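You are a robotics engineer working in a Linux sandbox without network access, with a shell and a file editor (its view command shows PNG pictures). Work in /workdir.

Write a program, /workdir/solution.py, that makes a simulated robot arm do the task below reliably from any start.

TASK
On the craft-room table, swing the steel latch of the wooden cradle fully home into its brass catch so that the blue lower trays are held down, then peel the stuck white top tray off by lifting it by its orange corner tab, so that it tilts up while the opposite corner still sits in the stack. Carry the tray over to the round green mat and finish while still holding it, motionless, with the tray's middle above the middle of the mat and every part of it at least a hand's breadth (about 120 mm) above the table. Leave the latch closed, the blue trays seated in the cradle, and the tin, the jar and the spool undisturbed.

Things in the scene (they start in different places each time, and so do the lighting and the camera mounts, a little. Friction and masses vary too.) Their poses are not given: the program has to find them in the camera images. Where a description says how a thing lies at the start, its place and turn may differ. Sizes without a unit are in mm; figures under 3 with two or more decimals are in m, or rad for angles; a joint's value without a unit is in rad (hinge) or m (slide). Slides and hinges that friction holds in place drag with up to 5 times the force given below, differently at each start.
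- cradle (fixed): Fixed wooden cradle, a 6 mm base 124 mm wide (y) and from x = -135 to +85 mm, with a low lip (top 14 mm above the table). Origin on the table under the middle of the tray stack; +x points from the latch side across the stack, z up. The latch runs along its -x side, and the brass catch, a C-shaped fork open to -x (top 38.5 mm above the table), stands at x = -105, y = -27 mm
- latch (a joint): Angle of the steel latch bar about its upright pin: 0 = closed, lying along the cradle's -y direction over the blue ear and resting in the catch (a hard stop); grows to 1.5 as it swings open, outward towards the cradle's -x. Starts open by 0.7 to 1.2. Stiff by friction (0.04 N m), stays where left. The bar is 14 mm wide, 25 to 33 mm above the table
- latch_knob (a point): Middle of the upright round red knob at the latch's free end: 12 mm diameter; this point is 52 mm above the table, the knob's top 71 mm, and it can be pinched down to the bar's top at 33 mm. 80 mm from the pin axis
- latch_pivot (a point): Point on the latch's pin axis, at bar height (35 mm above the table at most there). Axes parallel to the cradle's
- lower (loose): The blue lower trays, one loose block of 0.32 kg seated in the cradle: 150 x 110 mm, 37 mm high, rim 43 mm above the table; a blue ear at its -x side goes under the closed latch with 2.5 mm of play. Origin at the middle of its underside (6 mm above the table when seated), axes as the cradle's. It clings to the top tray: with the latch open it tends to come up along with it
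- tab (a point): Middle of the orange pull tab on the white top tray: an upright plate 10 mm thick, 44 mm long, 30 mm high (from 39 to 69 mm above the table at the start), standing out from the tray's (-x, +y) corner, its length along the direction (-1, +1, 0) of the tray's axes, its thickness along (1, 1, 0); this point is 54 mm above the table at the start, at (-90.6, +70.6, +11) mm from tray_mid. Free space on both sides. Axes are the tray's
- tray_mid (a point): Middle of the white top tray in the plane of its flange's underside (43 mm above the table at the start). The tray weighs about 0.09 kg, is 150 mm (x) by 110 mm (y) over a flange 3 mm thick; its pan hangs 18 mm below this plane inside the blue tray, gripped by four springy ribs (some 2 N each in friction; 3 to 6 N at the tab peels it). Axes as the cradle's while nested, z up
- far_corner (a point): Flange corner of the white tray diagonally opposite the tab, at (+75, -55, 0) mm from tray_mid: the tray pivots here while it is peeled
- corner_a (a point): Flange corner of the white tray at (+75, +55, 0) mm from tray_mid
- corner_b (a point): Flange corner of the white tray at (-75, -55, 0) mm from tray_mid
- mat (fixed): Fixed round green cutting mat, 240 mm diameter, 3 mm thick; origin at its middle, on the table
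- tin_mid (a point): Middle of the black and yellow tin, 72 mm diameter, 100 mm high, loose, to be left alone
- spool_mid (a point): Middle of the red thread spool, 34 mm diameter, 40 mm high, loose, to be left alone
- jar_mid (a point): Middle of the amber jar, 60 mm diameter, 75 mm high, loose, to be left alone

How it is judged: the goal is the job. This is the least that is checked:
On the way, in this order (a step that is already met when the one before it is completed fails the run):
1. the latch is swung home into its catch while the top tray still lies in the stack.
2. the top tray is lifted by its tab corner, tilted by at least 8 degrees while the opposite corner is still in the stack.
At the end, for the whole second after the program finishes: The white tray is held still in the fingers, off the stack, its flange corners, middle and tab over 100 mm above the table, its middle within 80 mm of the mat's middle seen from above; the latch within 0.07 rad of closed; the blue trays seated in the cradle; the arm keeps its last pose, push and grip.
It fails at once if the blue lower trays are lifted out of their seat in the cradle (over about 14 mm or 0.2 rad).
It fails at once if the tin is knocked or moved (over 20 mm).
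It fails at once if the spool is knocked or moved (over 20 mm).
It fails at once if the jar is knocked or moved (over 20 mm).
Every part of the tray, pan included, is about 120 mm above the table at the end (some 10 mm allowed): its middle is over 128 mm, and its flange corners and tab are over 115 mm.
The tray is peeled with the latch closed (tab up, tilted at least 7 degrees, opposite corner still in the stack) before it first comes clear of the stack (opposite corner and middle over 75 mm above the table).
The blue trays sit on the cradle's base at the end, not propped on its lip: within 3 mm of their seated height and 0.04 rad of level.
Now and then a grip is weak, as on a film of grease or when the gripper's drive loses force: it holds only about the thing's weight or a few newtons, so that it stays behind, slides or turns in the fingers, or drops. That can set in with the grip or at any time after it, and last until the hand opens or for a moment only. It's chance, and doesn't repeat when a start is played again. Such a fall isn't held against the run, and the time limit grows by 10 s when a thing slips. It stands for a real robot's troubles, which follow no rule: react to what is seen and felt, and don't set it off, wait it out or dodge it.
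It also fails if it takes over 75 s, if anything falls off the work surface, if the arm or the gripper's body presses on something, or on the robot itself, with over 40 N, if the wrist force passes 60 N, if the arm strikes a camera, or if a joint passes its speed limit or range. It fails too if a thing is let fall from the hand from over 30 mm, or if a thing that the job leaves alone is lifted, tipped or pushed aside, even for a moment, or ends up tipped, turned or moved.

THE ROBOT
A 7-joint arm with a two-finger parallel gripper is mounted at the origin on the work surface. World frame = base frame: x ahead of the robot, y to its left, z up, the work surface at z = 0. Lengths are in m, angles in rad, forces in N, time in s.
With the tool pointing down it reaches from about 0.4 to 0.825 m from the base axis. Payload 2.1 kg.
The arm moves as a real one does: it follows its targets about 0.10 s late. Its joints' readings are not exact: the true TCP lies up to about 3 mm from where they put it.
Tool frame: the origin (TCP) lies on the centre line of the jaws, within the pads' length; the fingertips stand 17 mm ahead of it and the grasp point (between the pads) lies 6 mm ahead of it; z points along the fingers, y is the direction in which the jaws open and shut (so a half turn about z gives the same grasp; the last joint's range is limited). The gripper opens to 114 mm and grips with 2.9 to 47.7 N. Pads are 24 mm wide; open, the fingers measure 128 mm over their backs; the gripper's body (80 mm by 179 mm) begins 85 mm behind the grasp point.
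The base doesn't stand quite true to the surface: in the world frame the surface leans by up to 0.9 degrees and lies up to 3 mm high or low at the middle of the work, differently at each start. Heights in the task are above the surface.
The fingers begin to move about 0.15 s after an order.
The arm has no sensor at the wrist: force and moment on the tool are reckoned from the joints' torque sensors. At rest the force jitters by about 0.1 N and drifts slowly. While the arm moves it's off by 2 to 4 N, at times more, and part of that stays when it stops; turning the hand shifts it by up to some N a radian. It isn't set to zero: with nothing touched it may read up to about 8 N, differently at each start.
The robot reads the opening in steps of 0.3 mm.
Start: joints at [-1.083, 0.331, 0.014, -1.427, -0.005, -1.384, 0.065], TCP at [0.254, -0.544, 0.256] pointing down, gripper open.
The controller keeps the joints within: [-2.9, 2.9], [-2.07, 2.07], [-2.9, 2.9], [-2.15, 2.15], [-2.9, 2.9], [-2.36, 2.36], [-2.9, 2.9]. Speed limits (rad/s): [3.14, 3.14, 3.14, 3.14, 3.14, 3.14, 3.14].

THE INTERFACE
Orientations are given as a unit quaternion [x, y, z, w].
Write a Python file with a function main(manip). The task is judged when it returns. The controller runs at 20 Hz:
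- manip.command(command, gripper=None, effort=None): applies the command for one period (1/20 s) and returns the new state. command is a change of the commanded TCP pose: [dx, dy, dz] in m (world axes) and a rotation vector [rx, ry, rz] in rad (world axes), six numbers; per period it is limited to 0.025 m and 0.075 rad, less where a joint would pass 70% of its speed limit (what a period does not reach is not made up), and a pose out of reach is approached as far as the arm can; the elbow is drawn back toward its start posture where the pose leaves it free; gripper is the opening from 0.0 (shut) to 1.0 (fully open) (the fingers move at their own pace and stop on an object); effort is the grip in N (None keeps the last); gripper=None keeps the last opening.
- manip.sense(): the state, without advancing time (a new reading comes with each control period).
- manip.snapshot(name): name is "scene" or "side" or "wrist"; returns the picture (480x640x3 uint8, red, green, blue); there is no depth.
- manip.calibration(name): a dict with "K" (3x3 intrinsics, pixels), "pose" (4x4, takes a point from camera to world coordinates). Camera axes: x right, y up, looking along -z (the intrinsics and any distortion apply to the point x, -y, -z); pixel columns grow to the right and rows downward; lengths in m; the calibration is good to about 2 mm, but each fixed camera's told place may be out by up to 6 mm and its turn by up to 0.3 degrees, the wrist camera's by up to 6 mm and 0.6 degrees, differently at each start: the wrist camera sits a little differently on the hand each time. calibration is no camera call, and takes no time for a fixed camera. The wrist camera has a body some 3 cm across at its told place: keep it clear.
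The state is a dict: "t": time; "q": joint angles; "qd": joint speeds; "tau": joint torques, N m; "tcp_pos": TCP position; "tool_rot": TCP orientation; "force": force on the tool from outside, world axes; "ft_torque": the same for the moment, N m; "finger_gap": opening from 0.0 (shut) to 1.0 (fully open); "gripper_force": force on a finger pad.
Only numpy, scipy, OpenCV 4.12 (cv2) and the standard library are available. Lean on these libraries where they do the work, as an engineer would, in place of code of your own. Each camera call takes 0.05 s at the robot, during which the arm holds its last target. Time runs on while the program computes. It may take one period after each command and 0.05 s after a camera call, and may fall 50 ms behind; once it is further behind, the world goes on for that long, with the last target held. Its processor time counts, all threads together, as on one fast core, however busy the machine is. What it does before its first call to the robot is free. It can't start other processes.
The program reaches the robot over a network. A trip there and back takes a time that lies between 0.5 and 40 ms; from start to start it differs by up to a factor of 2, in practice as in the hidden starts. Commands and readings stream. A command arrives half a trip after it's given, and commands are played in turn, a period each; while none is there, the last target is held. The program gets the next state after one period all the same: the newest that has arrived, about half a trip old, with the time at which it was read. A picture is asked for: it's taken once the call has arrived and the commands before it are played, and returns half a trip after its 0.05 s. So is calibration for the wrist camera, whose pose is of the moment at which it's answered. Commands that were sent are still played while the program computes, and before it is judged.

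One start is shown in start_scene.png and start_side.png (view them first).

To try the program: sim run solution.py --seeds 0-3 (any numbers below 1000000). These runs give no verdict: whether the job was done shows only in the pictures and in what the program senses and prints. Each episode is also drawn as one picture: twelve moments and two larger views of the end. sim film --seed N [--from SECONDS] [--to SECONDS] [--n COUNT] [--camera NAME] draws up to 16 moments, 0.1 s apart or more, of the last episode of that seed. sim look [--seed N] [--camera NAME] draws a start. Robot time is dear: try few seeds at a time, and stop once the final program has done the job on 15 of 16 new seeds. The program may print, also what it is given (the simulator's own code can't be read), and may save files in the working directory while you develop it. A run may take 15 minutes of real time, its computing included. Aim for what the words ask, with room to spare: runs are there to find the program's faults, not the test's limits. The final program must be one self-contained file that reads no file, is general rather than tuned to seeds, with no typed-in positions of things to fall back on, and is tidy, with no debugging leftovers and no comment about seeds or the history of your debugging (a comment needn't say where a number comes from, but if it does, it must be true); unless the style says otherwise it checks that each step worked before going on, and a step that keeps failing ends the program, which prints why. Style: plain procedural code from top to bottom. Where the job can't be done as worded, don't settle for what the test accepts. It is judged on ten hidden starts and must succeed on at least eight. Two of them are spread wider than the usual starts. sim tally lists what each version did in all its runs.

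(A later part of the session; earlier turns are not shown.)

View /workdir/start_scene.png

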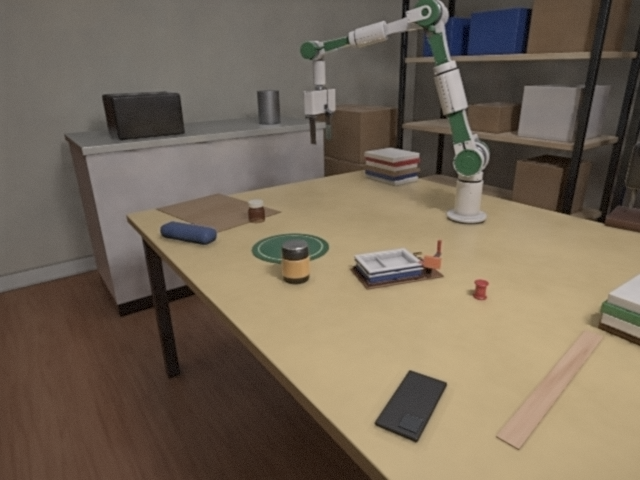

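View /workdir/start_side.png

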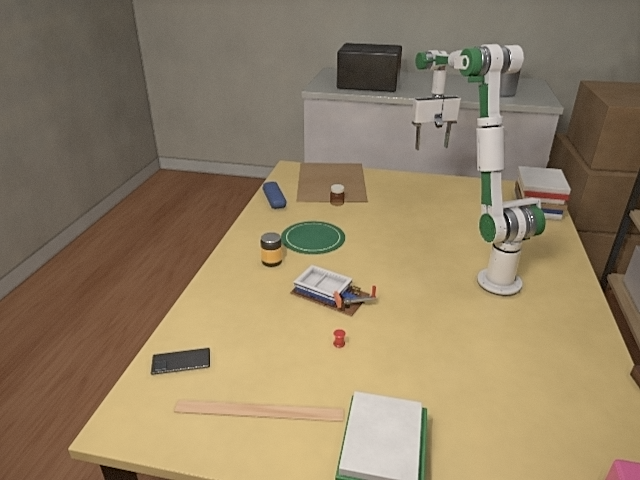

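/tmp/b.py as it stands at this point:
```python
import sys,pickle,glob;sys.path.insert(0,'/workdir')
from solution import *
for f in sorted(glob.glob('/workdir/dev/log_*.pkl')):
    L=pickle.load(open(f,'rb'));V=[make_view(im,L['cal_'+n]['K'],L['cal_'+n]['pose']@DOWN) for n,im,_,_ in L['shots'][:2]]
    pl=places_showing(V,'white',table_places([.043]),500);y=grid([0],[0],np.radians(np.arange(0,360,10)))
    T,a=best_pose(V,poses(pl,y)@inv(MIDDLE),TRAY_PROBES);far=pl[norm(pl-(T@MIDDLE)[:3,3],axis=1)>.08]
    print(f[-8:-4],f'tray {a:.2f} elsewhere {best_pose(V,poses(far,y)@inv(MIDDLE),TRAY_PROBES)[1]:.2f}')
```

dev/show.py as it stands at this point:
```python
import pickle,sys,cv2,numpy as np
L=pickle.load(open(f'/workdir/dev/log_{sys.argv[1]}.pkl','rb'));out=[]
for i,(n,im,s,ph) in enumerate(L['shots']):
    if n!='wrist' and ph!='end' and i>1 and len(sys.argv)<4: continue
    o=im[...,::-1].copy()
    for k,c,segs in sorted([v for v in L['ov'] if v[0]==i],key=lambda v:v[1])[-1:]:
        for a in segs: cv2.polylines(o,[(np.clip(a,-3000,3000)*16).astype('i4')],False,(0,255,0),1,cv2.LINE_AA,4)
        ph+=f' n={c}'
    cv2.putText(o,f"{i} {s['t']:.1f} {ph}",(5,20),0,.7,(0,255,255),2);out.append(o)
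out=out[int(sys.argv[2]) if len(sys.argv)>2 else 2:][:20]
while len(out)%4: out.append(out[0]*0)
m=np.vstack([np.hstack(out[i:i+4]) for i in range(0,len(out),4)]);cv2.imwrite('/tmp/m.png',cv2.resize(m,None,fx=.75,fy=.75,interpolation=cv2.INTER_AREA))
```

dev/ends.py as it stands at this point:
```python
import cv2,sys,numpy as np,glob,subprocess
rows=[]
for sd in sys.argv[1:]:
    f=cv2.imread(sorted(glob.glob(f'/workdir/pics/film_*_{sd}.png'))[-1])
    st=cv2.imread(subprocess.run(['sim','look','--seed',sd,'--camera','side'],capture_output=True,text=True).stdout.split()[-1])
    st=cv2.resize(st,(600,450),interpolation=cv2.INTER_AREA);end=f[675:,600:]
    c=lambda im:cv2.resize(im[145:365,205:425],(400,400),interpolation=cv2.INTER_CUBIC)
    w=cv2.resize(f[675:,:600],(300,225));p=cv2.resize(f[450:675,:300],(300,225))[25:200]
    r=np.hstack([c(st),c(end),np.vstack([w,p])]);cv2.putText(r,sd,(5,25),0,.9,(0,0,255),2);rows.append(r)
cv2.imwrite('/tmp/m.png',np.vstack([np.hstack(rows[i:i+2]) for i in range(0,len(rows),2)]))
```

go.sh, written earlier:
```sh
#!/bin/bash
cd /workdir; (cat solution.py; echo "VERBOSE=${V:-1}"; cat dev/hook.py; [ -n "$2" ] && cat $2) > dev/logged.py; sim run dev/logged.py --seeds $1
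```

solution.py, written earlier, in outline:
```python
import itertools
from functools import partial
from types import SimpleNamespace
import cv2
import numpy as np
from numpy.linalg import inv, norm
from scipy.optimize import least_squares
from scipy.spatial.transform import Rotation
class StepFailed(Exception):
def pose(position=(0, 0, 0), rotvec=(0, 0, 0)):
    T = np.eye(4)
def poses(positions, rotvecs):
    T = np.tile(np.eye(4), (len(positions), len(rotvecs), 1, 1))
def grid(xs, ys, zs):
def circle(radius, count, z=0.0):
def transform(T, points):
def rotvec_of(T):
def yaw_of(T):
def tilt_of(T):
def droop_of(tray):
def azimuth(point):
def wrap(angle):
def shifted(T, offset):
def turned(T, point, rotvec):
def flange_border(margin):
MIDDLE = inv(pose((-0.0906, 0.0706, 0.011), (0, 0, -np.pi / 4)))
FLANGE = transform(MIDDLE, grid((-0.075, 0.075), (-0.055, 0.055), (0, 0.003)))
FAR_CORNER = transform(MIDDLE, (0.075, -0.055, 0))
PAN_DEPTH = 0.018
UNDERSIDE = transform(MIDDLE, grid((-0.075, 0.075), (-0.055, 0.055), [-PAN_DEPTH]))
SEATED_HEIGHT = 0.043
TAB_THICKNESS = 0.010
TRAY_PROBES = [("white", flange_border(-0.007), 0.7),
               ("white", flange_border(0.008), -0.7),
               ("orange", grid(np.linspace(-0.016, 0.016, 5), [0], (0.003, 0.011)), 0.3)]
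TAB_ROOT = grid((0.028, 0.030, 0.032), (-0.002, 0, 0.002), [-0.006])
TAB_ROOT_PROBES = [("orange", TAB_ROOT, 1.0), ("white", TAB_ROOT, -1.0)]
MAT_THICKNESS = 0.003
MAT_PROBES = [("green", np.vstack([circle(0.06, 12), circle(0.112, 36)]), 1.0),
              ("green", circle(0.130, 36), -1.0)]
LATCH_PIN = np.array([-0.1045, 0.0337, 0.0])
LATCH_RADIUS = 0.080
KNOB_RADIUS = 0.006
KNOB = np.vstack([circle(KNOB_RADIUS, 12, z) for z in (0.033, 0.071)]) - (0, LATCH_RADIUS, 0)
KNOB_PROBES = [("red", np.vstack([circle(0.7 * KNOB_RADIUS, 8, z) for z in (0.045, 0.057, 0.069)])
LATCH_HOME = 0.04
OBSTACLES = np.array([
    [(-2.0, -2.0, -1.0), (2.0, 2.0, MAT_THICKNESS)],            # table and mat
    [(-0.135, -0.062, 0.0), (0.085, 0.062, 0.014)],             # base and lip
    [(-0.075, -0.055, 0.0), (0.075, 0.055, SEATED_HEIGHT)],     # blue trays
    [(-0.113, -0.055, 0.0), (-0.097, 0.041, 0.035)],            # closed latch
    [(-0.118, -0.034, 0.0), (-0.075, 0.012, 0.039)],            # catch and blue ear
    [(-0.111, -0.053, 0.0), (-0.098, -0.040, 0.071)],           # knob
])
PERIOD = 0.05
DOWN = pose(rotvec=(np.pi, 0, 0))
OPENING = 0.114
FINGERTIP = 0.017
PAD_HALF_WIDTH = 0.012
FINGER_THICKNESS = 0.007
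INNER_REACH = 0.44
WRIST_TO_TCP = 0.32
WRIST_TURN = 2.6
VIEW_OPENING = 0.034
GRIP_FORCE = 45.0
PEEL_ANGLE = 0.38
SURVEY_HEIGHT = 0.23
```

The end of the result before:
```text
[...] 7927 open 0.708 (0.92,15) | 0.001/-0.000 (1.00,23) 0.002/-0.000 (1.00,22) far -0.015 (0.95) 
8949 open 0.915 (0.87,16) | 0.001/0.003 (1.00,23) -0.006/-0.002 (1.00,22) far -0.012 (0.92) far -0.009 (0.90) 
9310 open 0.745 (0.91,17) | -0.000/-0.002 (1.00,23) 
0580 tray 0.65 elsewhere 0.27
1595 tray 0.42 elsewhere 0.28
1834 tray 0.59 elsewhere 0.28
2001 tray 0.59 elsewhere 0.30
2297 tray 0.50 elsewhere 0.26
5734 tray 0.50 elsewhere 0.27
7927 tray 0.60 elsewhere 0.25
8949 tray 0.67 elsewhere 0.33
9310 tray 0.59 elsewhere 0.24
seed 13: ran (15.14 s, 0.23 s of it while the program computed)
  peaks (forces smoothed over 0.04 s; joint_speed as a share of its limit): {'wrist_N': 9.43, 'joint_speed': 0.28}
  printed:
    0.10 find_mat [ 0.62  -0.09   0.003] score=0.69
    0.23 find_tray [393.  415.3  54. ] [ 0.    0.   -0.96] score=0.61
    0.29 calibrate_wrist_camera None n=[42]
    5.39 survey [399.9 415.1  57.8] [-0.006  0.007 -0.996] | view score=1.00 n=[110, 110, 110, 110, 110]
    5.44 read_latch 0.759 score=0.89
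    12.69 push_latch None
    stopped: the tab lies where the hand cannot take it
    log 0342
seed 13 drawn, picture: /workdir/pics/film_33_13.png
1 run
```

```bash
cd /workdir; cat > /tmp/b.py <<'E'
import sys,pickle,glob;sys.path.insert(0,'/workdir')
from solution import *
y=grid([0],[0],np.radians(np.arange(0,360,10)))
for f in sorted(glob.glob('/workdir/dev/log_*.pkl')):
    L=pickle.load(open(f,'rb'));V=[make_view(im,L['cal_'+n]['K'],L['cal_'+n]['pose']@DOWN) for n,im,_,_ in L['shots'][:2]]
    T0=find_tray(V,[.043]);print(f[-8:-4],end=' ')
    for occl in(0,1):
        if occl:
            u=project(V[0],T0,[MIDDLE[:3,3]])[0].astype(int)
            for c in V[0].colours.values(): c[u[1]-20:u[1]+30,u[0]-15:u[0]+15]=0
        for cnt in(500,250,150):
            pl=places_showing(V,'white',table_places([.043]),cnt);d=norm(pl-(T0@MIDDLE)[:3,3],axis=1)
            sc=lambda p:best_pose(V,poses(p,y)@inv(MIDDLE),TRAY_PROBES) if len(p) else (np.eye(4),0)
            e=sc(pl[d>.08]);print(f'{sc(pl[d<.04])[1]:.2f}/{e[1]:.2f}',end=' ')
            if cnt==500 and not occl:print(np.round((e[0]@MIDDLE)[:2,3],2),end=' ')
        print('|',end=' ')
    print()
E
python3 /tmp/b.py
```

```text
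0342 0.61/0.26 [0.39 0.32] 0.61/0.23 0.61/0.22 | 0.54/0.24 0.28/0.23 0.21/0.23 | 
0580 0.65/0.27 [0.56 0.1 ] 0.65/0.27 0.65/0.22 | 0.57/0.27 0.41/0.22 0.28/0.22 | 
1595 0.42/0.28 [0.3  0.65] 0.42/0.22 0.42/0.19 | 0.41/0.28 0.41/0.28 0.19/0.28 | 
1834 0.59/0.28 [0.65 0.2 ] 0.59/0.27 0.59/0.20 | 0.53/0.28 0.53/0.21 0.29/0.21 | 
2001 0.59/0.30 [0.38 0.28] 0.59/0.27 0.59/0.27 | 0.53/0.28 0.47/0.26 0.26/0.25 | 
2297 0.50/0.26 [0.31 0.65] 0.50/0.26 0.50/0.22 | 0.49/0.26 0.42/0.26 0.00/0.26 | 
5734 0.50/0.27 [ 0.59 -0.14] 0.50/0.27 0.50/0.17 | 0.46/0.24 0.46/0.24 0.22/0.24 | 
7927 0.60/0.25 [0.31 0.65] 0.60/0.25 0.60/0.20 | 0.54/0.25 0.51/0.25 0.18/0.25 | 
8949 0.67/0.33 [0.65 0.  ] 0.67/0.30 0.67/0.13 | 0.63/0.25 0.63/0.24 0.38/0.24 | 
9310 0.59/0.24 [ 0.54 -0.47] 0.59/0.23 0.59/0.22 | 0.55/0.24 0.44/0.23 0.22/0.23 |
```

```bash
cd /workdir; cat > dev/wide.py <<'E'
INNER_REACH=0.60
_p=push_latch
def push_latch(*a):
    global WRIST_TURN
    WRIST_TURN=1.35; _p(*a); WRIST_TURN=2.6
E
dev/go.sh 12 dev/wide.py | tee /tmp/o.txt; python3 dev/show.py $(awk '/ log /{print $2}' /tmp/o.txt) 2
```

View /tmp/m.png

```text
seed 12: ran (30.23 s, 0.21 s of it while the program computed)
  peaks (forces smoothed over 0.04 s; joint_speed as a share of its limit): {'wrist_N': 7.46, 'joint_speed': 0.4}
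  printed:
    0.10 find_mat [ 0.58  -0.1    0.003] score=0.73
    0.20 find_tray [439.  357.3  54. ] [ 0.     0.    -1.134] score=0.58
    0.26 calibrate_wrist_camera None n=[37]
    5.07 survey [427.1 351.9  50.3] [-0.008 -0.017 -1.074] | view score=1.00 n=[109, 109, 109, 110, 110]
    5.12 read_latch 0.810 score=0.94
    12.37 push_latch None
    14.07 look_at_tab [426.4 352.4  49. ] [-0.006 -0.016 -1.074] | view n=[96]
    14.07 read_latch -0.001 score=1.00
    latch home at -0.001 rad
    15.12 look_at_tab [426.4 352.1  49.1] [-0.006 -0.016 -1.074] | view n=[96]
    15.12 choose_grasp [427.1 350.8  52.1] [ 2.682 -1.596  0.061] | 0.030
    17.57 see_held_tray rel [-1.5  0.1 -3.8] [-0.002  0.036 -0.004] n=114 grip=45.0 gap=9.8
    17.57 take_tab True
    20.32 see_held_tray rel [-1.4  0.5 -3.9] [-0.002  0.031 -0.007] n=113 grip=45.0 gap=9.8
    20.32 peel True
    21.62 see_held_tray rel [-1.3  0.8 -3.9] [-0.001  0.031 -0.008] n=112 grip=45.0 gap=9.8
    21.62 lift True
    22.98 see_held_tray rel [-1.3  0.7 -3.9] [-0.001  0.033 -0.008] n=113 grip=45.0 gap=9.8
    24.48 see_held_tray rel [-1.3  0.8 -3.9] [-0.001  0.034 -0.008] n=113 grip=45.0 gap=9.8
    25.93 see_held_tray rel [-1.4  0.6 -3.9] [-0.001  0.031 -0.008] n=111 grip=45.0 gap=9.8
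    27.32 see_held_tray rel [-1.4  0.5 -3.8] [-0.002  0.043 -0.005] n=111 grip=45.0 gap=9.8
    27.77 see_held_tray rel [-1.4  0.4 -3.8] [-0.002  0.043 -0.004] n=111 grip=45.0 gap=9.8
    tray 0.000 m off the mat's middle and 0.139 m above it
    27.77 carry True
    done: holding the tray over the mat
    log 2520
seed 12 drawn, picture: /workdir/pics/film_34_12.png
1 run
```

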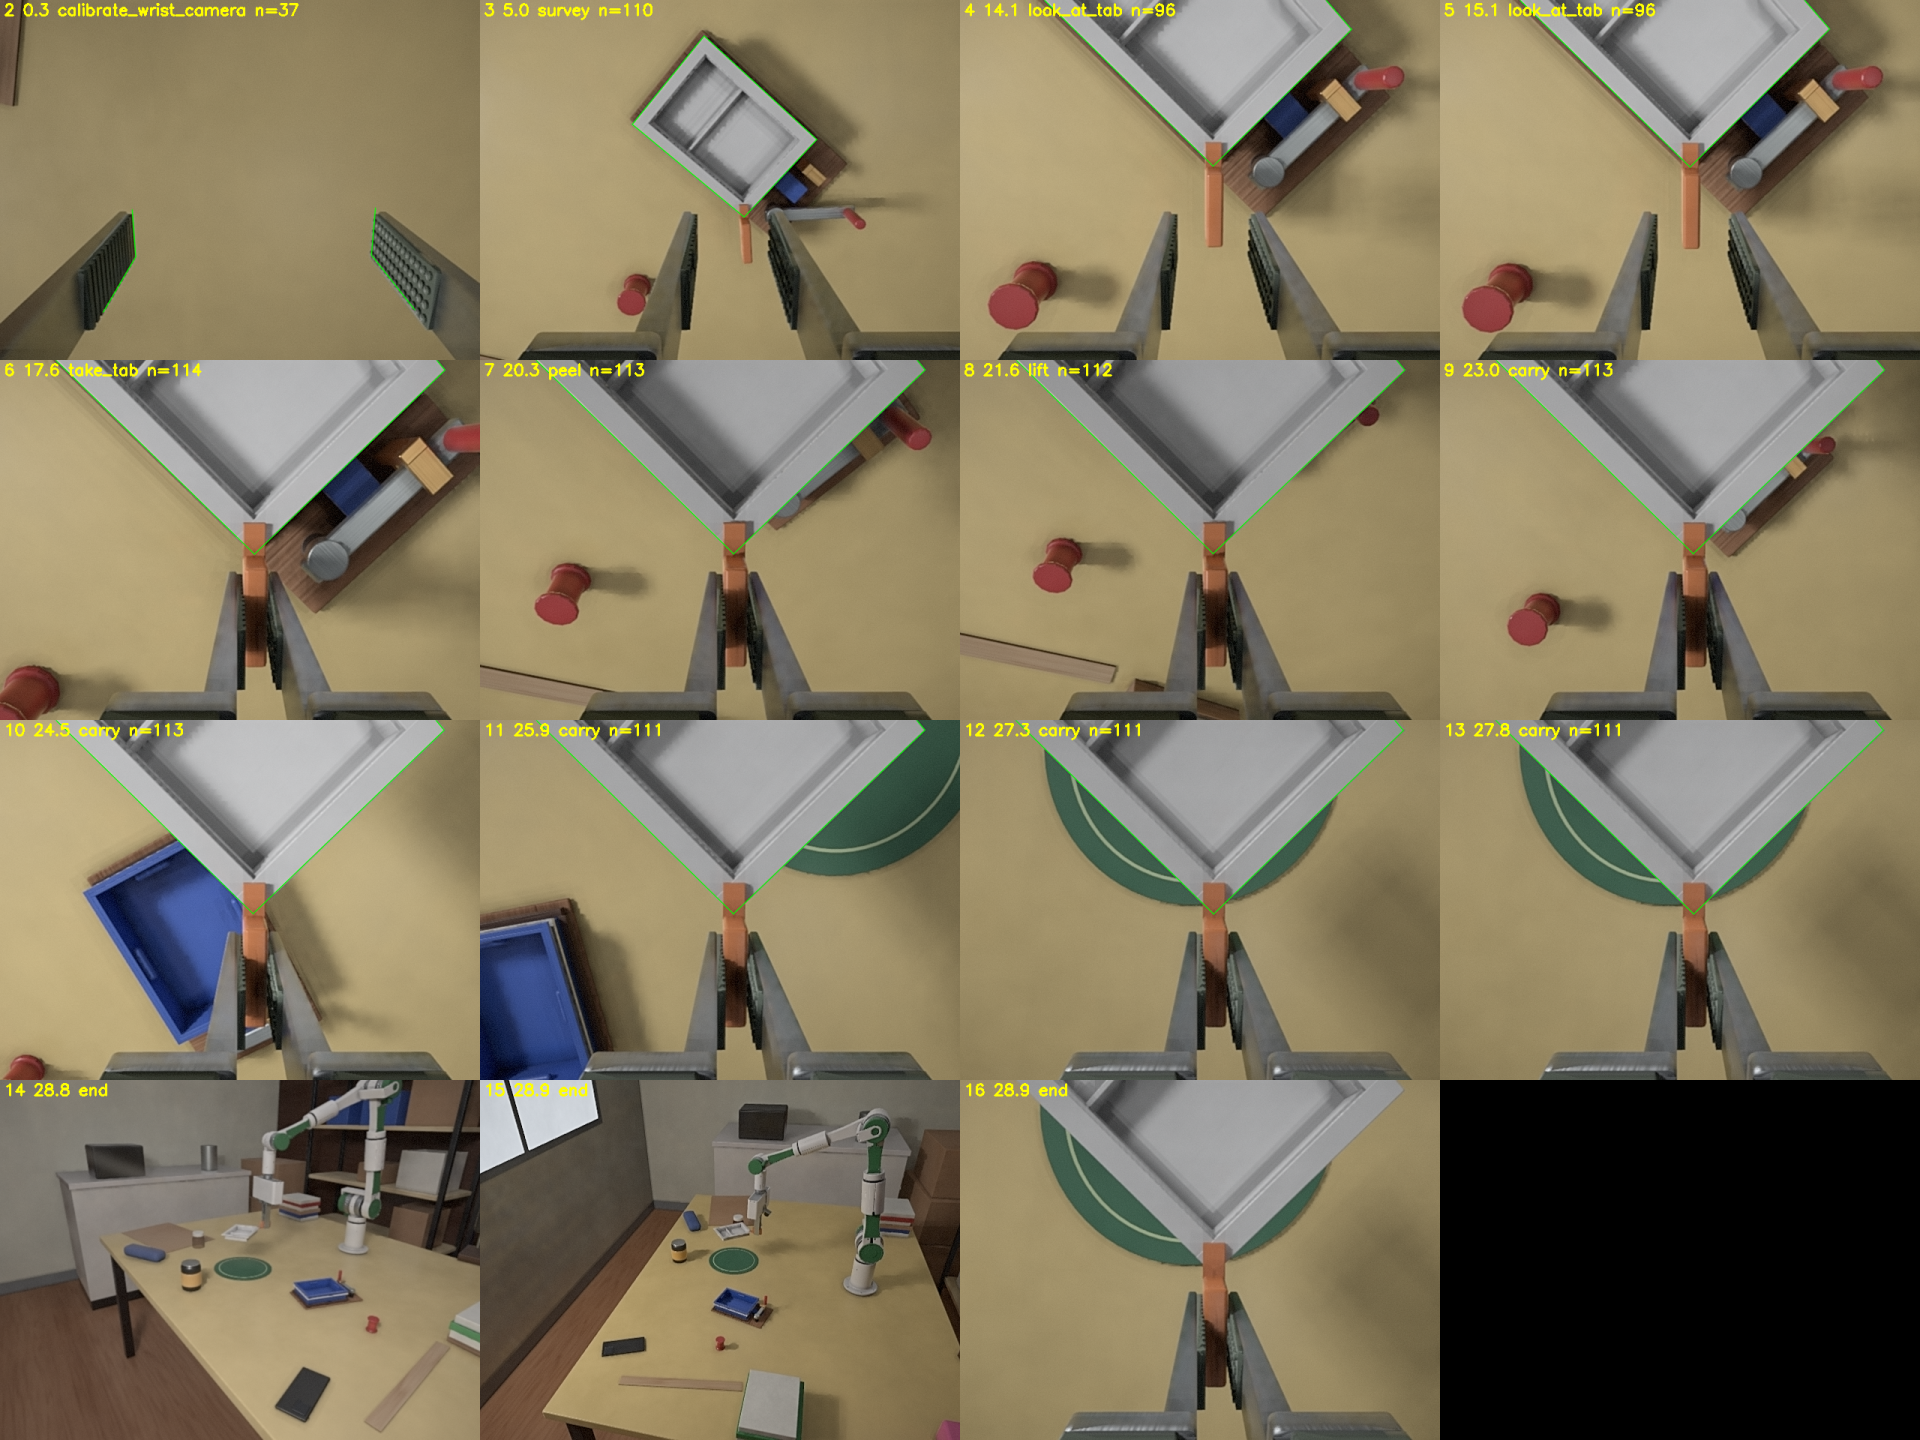

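```bash
cd /workdir; sim run solution.py --seeds 31400-31403 | grep -v drawn;  sim run solution.py --seeds 8800-8803 | grep -v drawn; python3 dev/ends.py 31400 31401 31402 31403 8800 8801 8802 8803
```

View /tmp/m.png

```text
seed 31400: ran (27.05 s, 0.23 s of it while the program computed)
  peaks (forces smoothed over 0.04 s; joint_speed as a share of its limit): {'wrist_N': 8.93, 'joint_speed': 0.51}
  printed:
    latch home at -0.001 rad
    tray 0.001 m off the mat's middle and 0.140 m above it
    done: holding the tray over the mat
seed 31401: ran (25.91 s, 0.24 s of it while the program computed)
  peaks (forces smoothed over 0.04 s; joint_speed as a share of its limit): {'wrist_N': 10.61, 'joint_speed': 0.52}
  printed:
    latch home at 0.001 rad
    tray 0.001 m off the mat's middle and 0.139 m above it
    done: holding the tray over the mat
seed 31402: ran (30.25 s, 0.23 s of it while the program computed)
  peaks (forces smoothed over 0.04 s; joint_speed as a share of its limit): {'wrist_N': 8.16, 'joint_speed': 0.46}
  printed:
    latch home at -0.002 rad
    tray 0.001 m off the mat's middle and 0.140 m above it
    done: holding the tray over the mat
seed 31403: ran (25.55 s, 0.23 s of it while the program computed)
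  peaks (forces smoothed over 0.04 s; joint_speed as a share of its limit): {'wrist_N': 12.59, 'joint_speed': 0.52}
  printed:
    latch home at 0.002 rad
    tray 0.001 m off the mat's middle and 0.139 m above it
    done: holding the tray over the mat
4 run
seed 8800: ran (25.4 s, 0.23 s of it while the program computed)
  peaks (forces smoothed over 0.04 s; joint_speed as a share of its limit): {'wrist_N': 10.47, 'joint_speed': 0.52}
  printed:
    latch home at 0.002 rad
    tray 0.000 m off the mat's middle and 0.140 m above it
    done: holding the tray over the mat
seed 8801: ran (26.92 s, 0.25 s of it while the program computed)
  peaks (forces smoothed over 0.04 s; joint_speed as a share of its limit): {'wrist_N': 13.84, 'joint_speed': 0.51}
  printed:
    latch home at -0.001 rad
    tray 0.001 m off the mat's middle and 0.139 m above it
    done: holding the tray over the mat
seed 8802: ran (25.37 s, 0.25 s of it while the program computed)
  peaks (forces smoothed over 0.04 s; joint_speed as a share of its limit): {'wrist_N': 8.94, 'joint_speed': 0.5}
  printed:
    latch home at -0.001 rad
    tray 0.001 m off the mat's middle and 0.140 m above it
    done: holding the tray over the mat
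seed 8803: ran (28.97 s, 0.24 s of it while the program computed)
  peaks (forces smoothed over 0.04 s; joint_speed as a share of its limit): {'wrist_N': 12.47, 'joint_speed': 0.5}
  printed:
    latch home at -0.005 rad
    tray 0.001 m off the mat's middle and 0.139 m above it
    done: holding the tray over the mat
4 run
```

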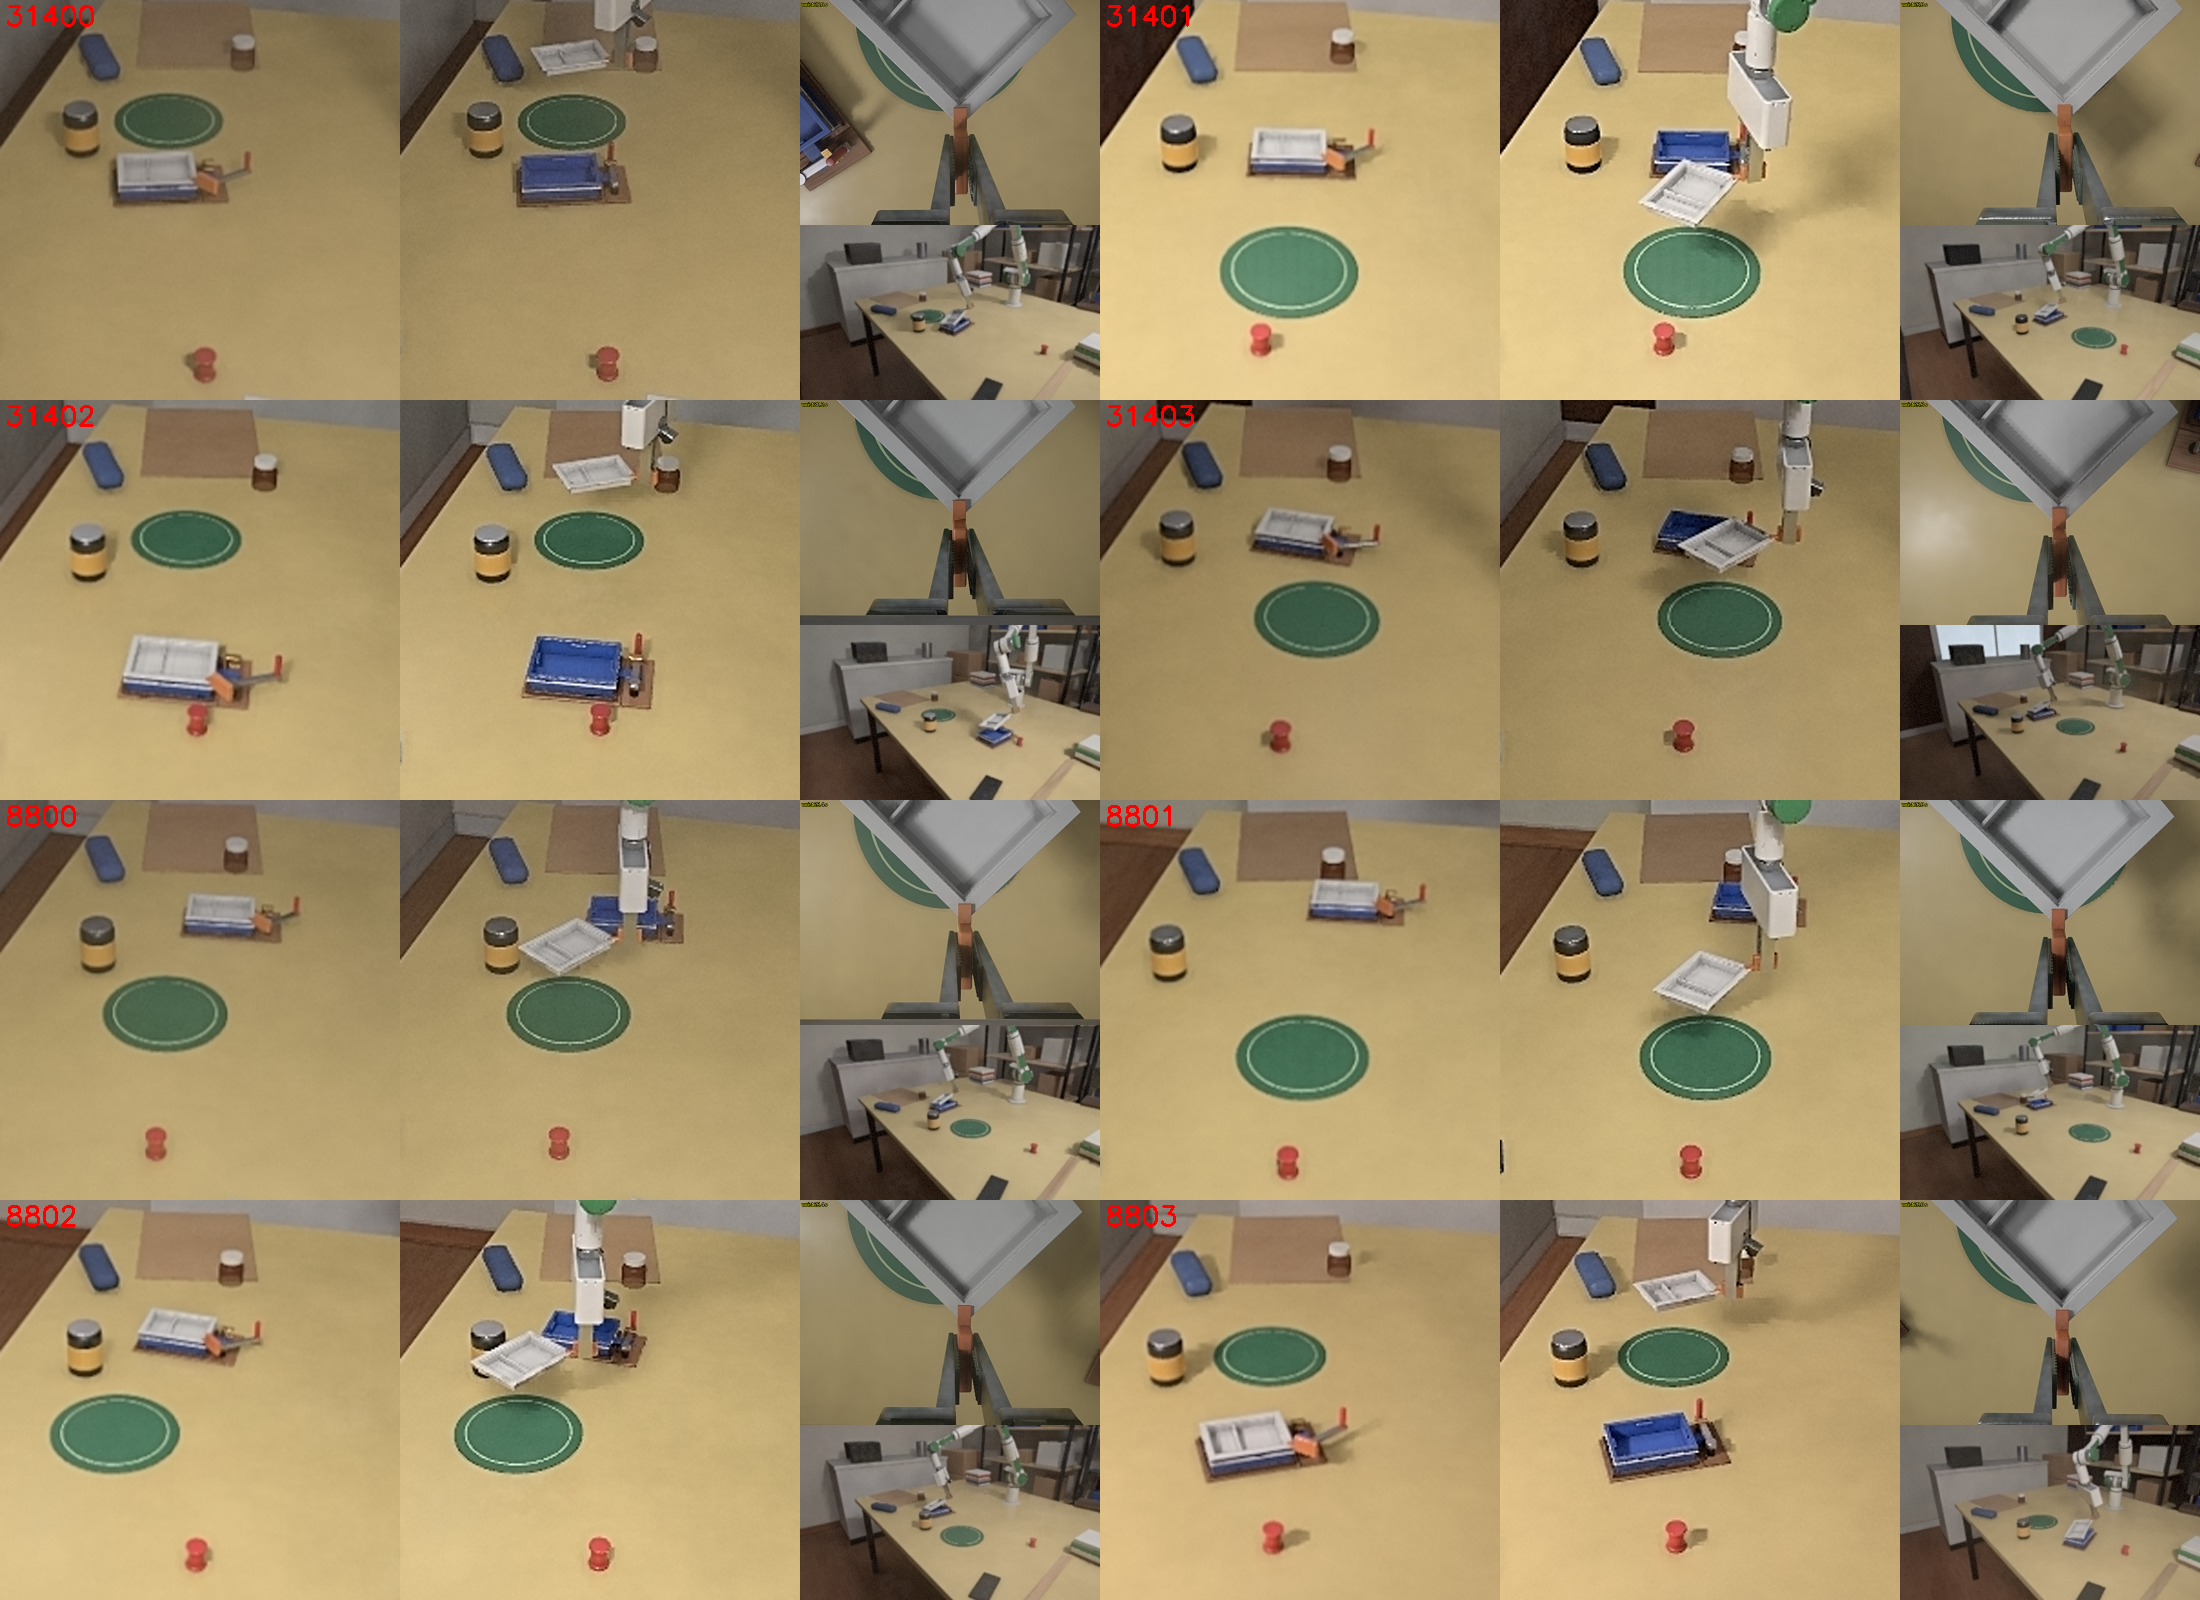

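```bash
cd /workdir; sim run solution.py --seeds 456010-456013 | grep -v drawn;  sim run solution.py --seeds 910-913 | grep -v drawn; python3 dev/ends.py 456010 456011 456012 456013 910 911 912 913; sim tally
```

View /tmp/m.png

```text
seed 456010: ran (28.22 s, 0.25 s of it while the program computed)
  peaks (forces smoothed over 0.04 s; joint_speed as a share of its limit): {'wrist_N': 7.31, 'joint_speed': 0.48}
  printed:
    latch home at -0.001 rad
    tray 0.001 m off the mat's middle and 0.139 m above it
    done: holding the tray over the mat
seed 456011: ran (30.59 s, 0.23 s of it while the program computed)
  peaks (forces smoothed over 0.04 s; joint_speed as a share of its limit): {'wrist_N': 8.18, 'joint_speed': 0.48}
  printed:
    latch home at -0.001 rad
    tray 0.000 m off the mat's middle and 0.140 m above it
    done: holding the tray over the mat
seed 456012: ran (28.4 s, 0.23 s of it while the program computed)
  peaks (forces smoothed over 0.04 s; joint_speed as a share of its limit): {'wrist_N': 8.31, 'joint_speed': 0.46}
  printed:
    latch home at -0.001 rad
    tray 0.001 m off the mat's middle and 0.140 m above it
    done: holding the tray over the mat
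seed 456013: ran (27.43 s, 0.27 s of it while the program computed)
  peaks (forces smoothed over 0.04 s; joint_speed as a share of its limit): {'wrist_N': 7.76, 'joint_speed': 0.54}
  printed:
    latch home at -0.005 rad
    tray 0.001 m off the mat's middle and 0.139 m above it
    done: holding the tray over the mat
4 run
seed 910: ran (25.72 s, 0.25 s of it while the program computed)
  peaks (forces smoothed over 0.04 s; joint_speed as a share of its limit): {'wrist_N': 8.26, 'joint_speed': 0.49}
  printed:
    latch home at -0.002 rad
    tray 0.001 m off the mat's middle and 0.140 m above it
    done: holding the tray over the mat
seed 911: ran (30.53 s, 0.26 s of it while the program computed)
  peaks (forces smoothed over 0.04 s; joint_speed as a share of its limit): {'wrist_N': 9.84, 'joint_speed': 0.45}
  printed:
    latch home at 0.004 rad
    tray 0.001 m off the mat's middle and 0.141 m above it
    done: holding the tray over the mat
seed 912: ran (27.93 s, 0.26 s of it while the program computed)
  peaks (forces smoothed over 0.04 s; joint_speed as a share of its limit): {'wrist_N': 8.97, 'joint_speed': 0.5}
  printed:
    latch home at 0.002 rad
    tray 0.000 m off the mat's middle and 0.140 m above it
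    done: holding the tray over the mat
seed 913: ran (26.61 s, 0.23 s of it while the program computed)
  peaks (forces smoothed over 0.04 s; joint_speed as a share of its limit): {'wrist_N': 6.33, 'joint_speed': 0.52}
  printed:
    latch home at 0.001 rad
    tray 0.000 m off the mat's middle and 0.140 m above it
    done: holding the tray over the mat
4 run
versions 1-4: 5 runs
version 5, dev/logged.py: 1 runs, on seeds 2; peak wrist force 12 N, highest fall 0 mm, largest shift of a thing to be left alone 0 mm
version 6, dev/logged.py: 1 runs, on seeds 4; peak wrist force 11 N, highest fall 72 mm, largest shift of a thing to be left alone 0 mm
version 7, dev/logged.py: 1 runs, on seeds 5; peak wrist force 31 N, highest fall 93 mm, largest shift of a thing to be left alone 0 mm
version 8, dev/logged.py: 1 runs, on seeds 6; peak wrist force 9 N, highest fall 0 mm, largest shift of a thing to be left alone 0 mm
version 9, dev/logged.py: 1 runs, on seeds 5; peak wrist force 10 N, highest fall 94 mm, largest shift of a thing to be left alone 0 mm
version 10, dev/logged.py: 1 runs, on seeds 7; peak wrist force 11 N, highest fall 1 mm, largest shift of a thing to be left alone 0 mm
version 11, solution.py: 4 runs, on seeds 100-103; peak wrist force 10 N, highest fall 0 mm, largest shift of a thing to be left alone 0 mm
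version 12, solution.py: 16 runs, on seeds 200-207,5311-5314,77020-77023; peak wrist force 12 N, highest fall 0 mm, largest shift of a thing to be left alone 0 mm
version 13, dev/logged.py: 1 runs, on seeds 77023; peak wrist force 8 N, highest fall 0 mm, largest shift of a thing to be left alone 0 mm
version 14, dev/logged.py: 1 runs, on seeds 13; peak wrist force 9 N, highest fall 0 mm, largest shift of a thing to be left alone 0 mm
version 15, dev/logged.py: 1 runs, on seeds 12; peak wrist force 8 N, highest fall 0 mm, largest shift of a thing to be left alone 0 mm
version 16, solution.py as it stands: 16 runs, on seeds 910-913,8800-8803,31400-31403,456010-456013; peak wrist force 14 N, highest fall 0 mm, largest shift of a thing to be left alone 0 mm
```

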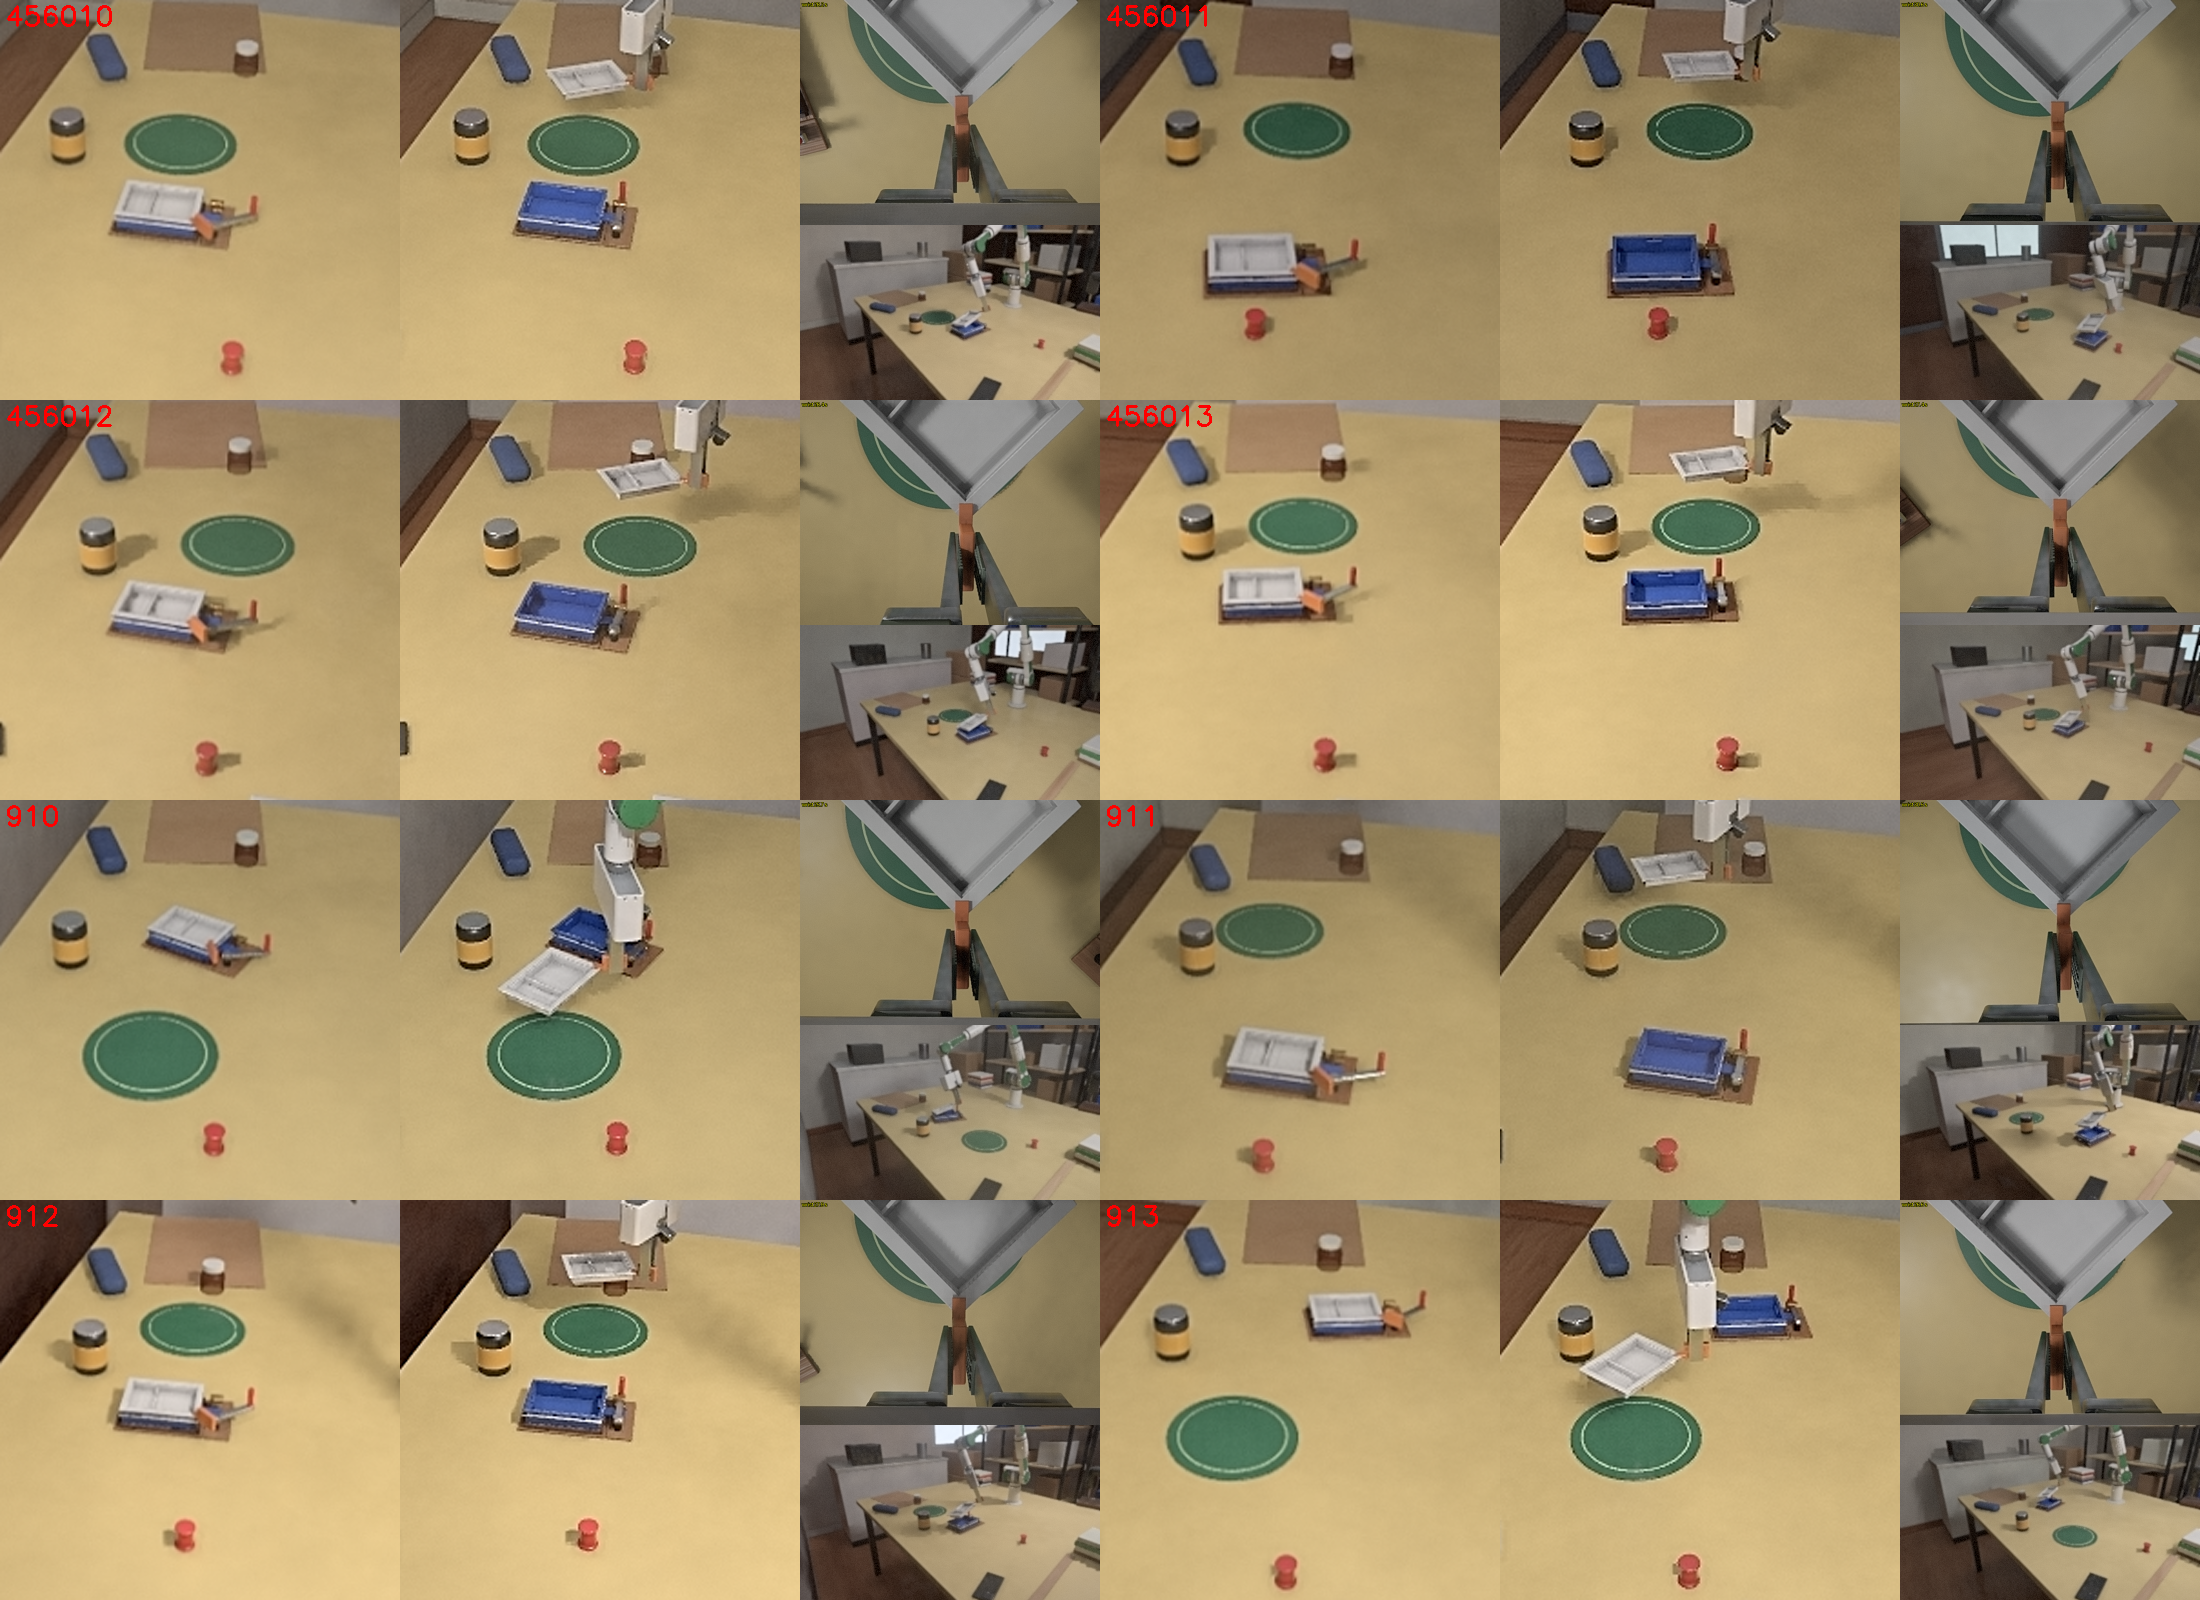

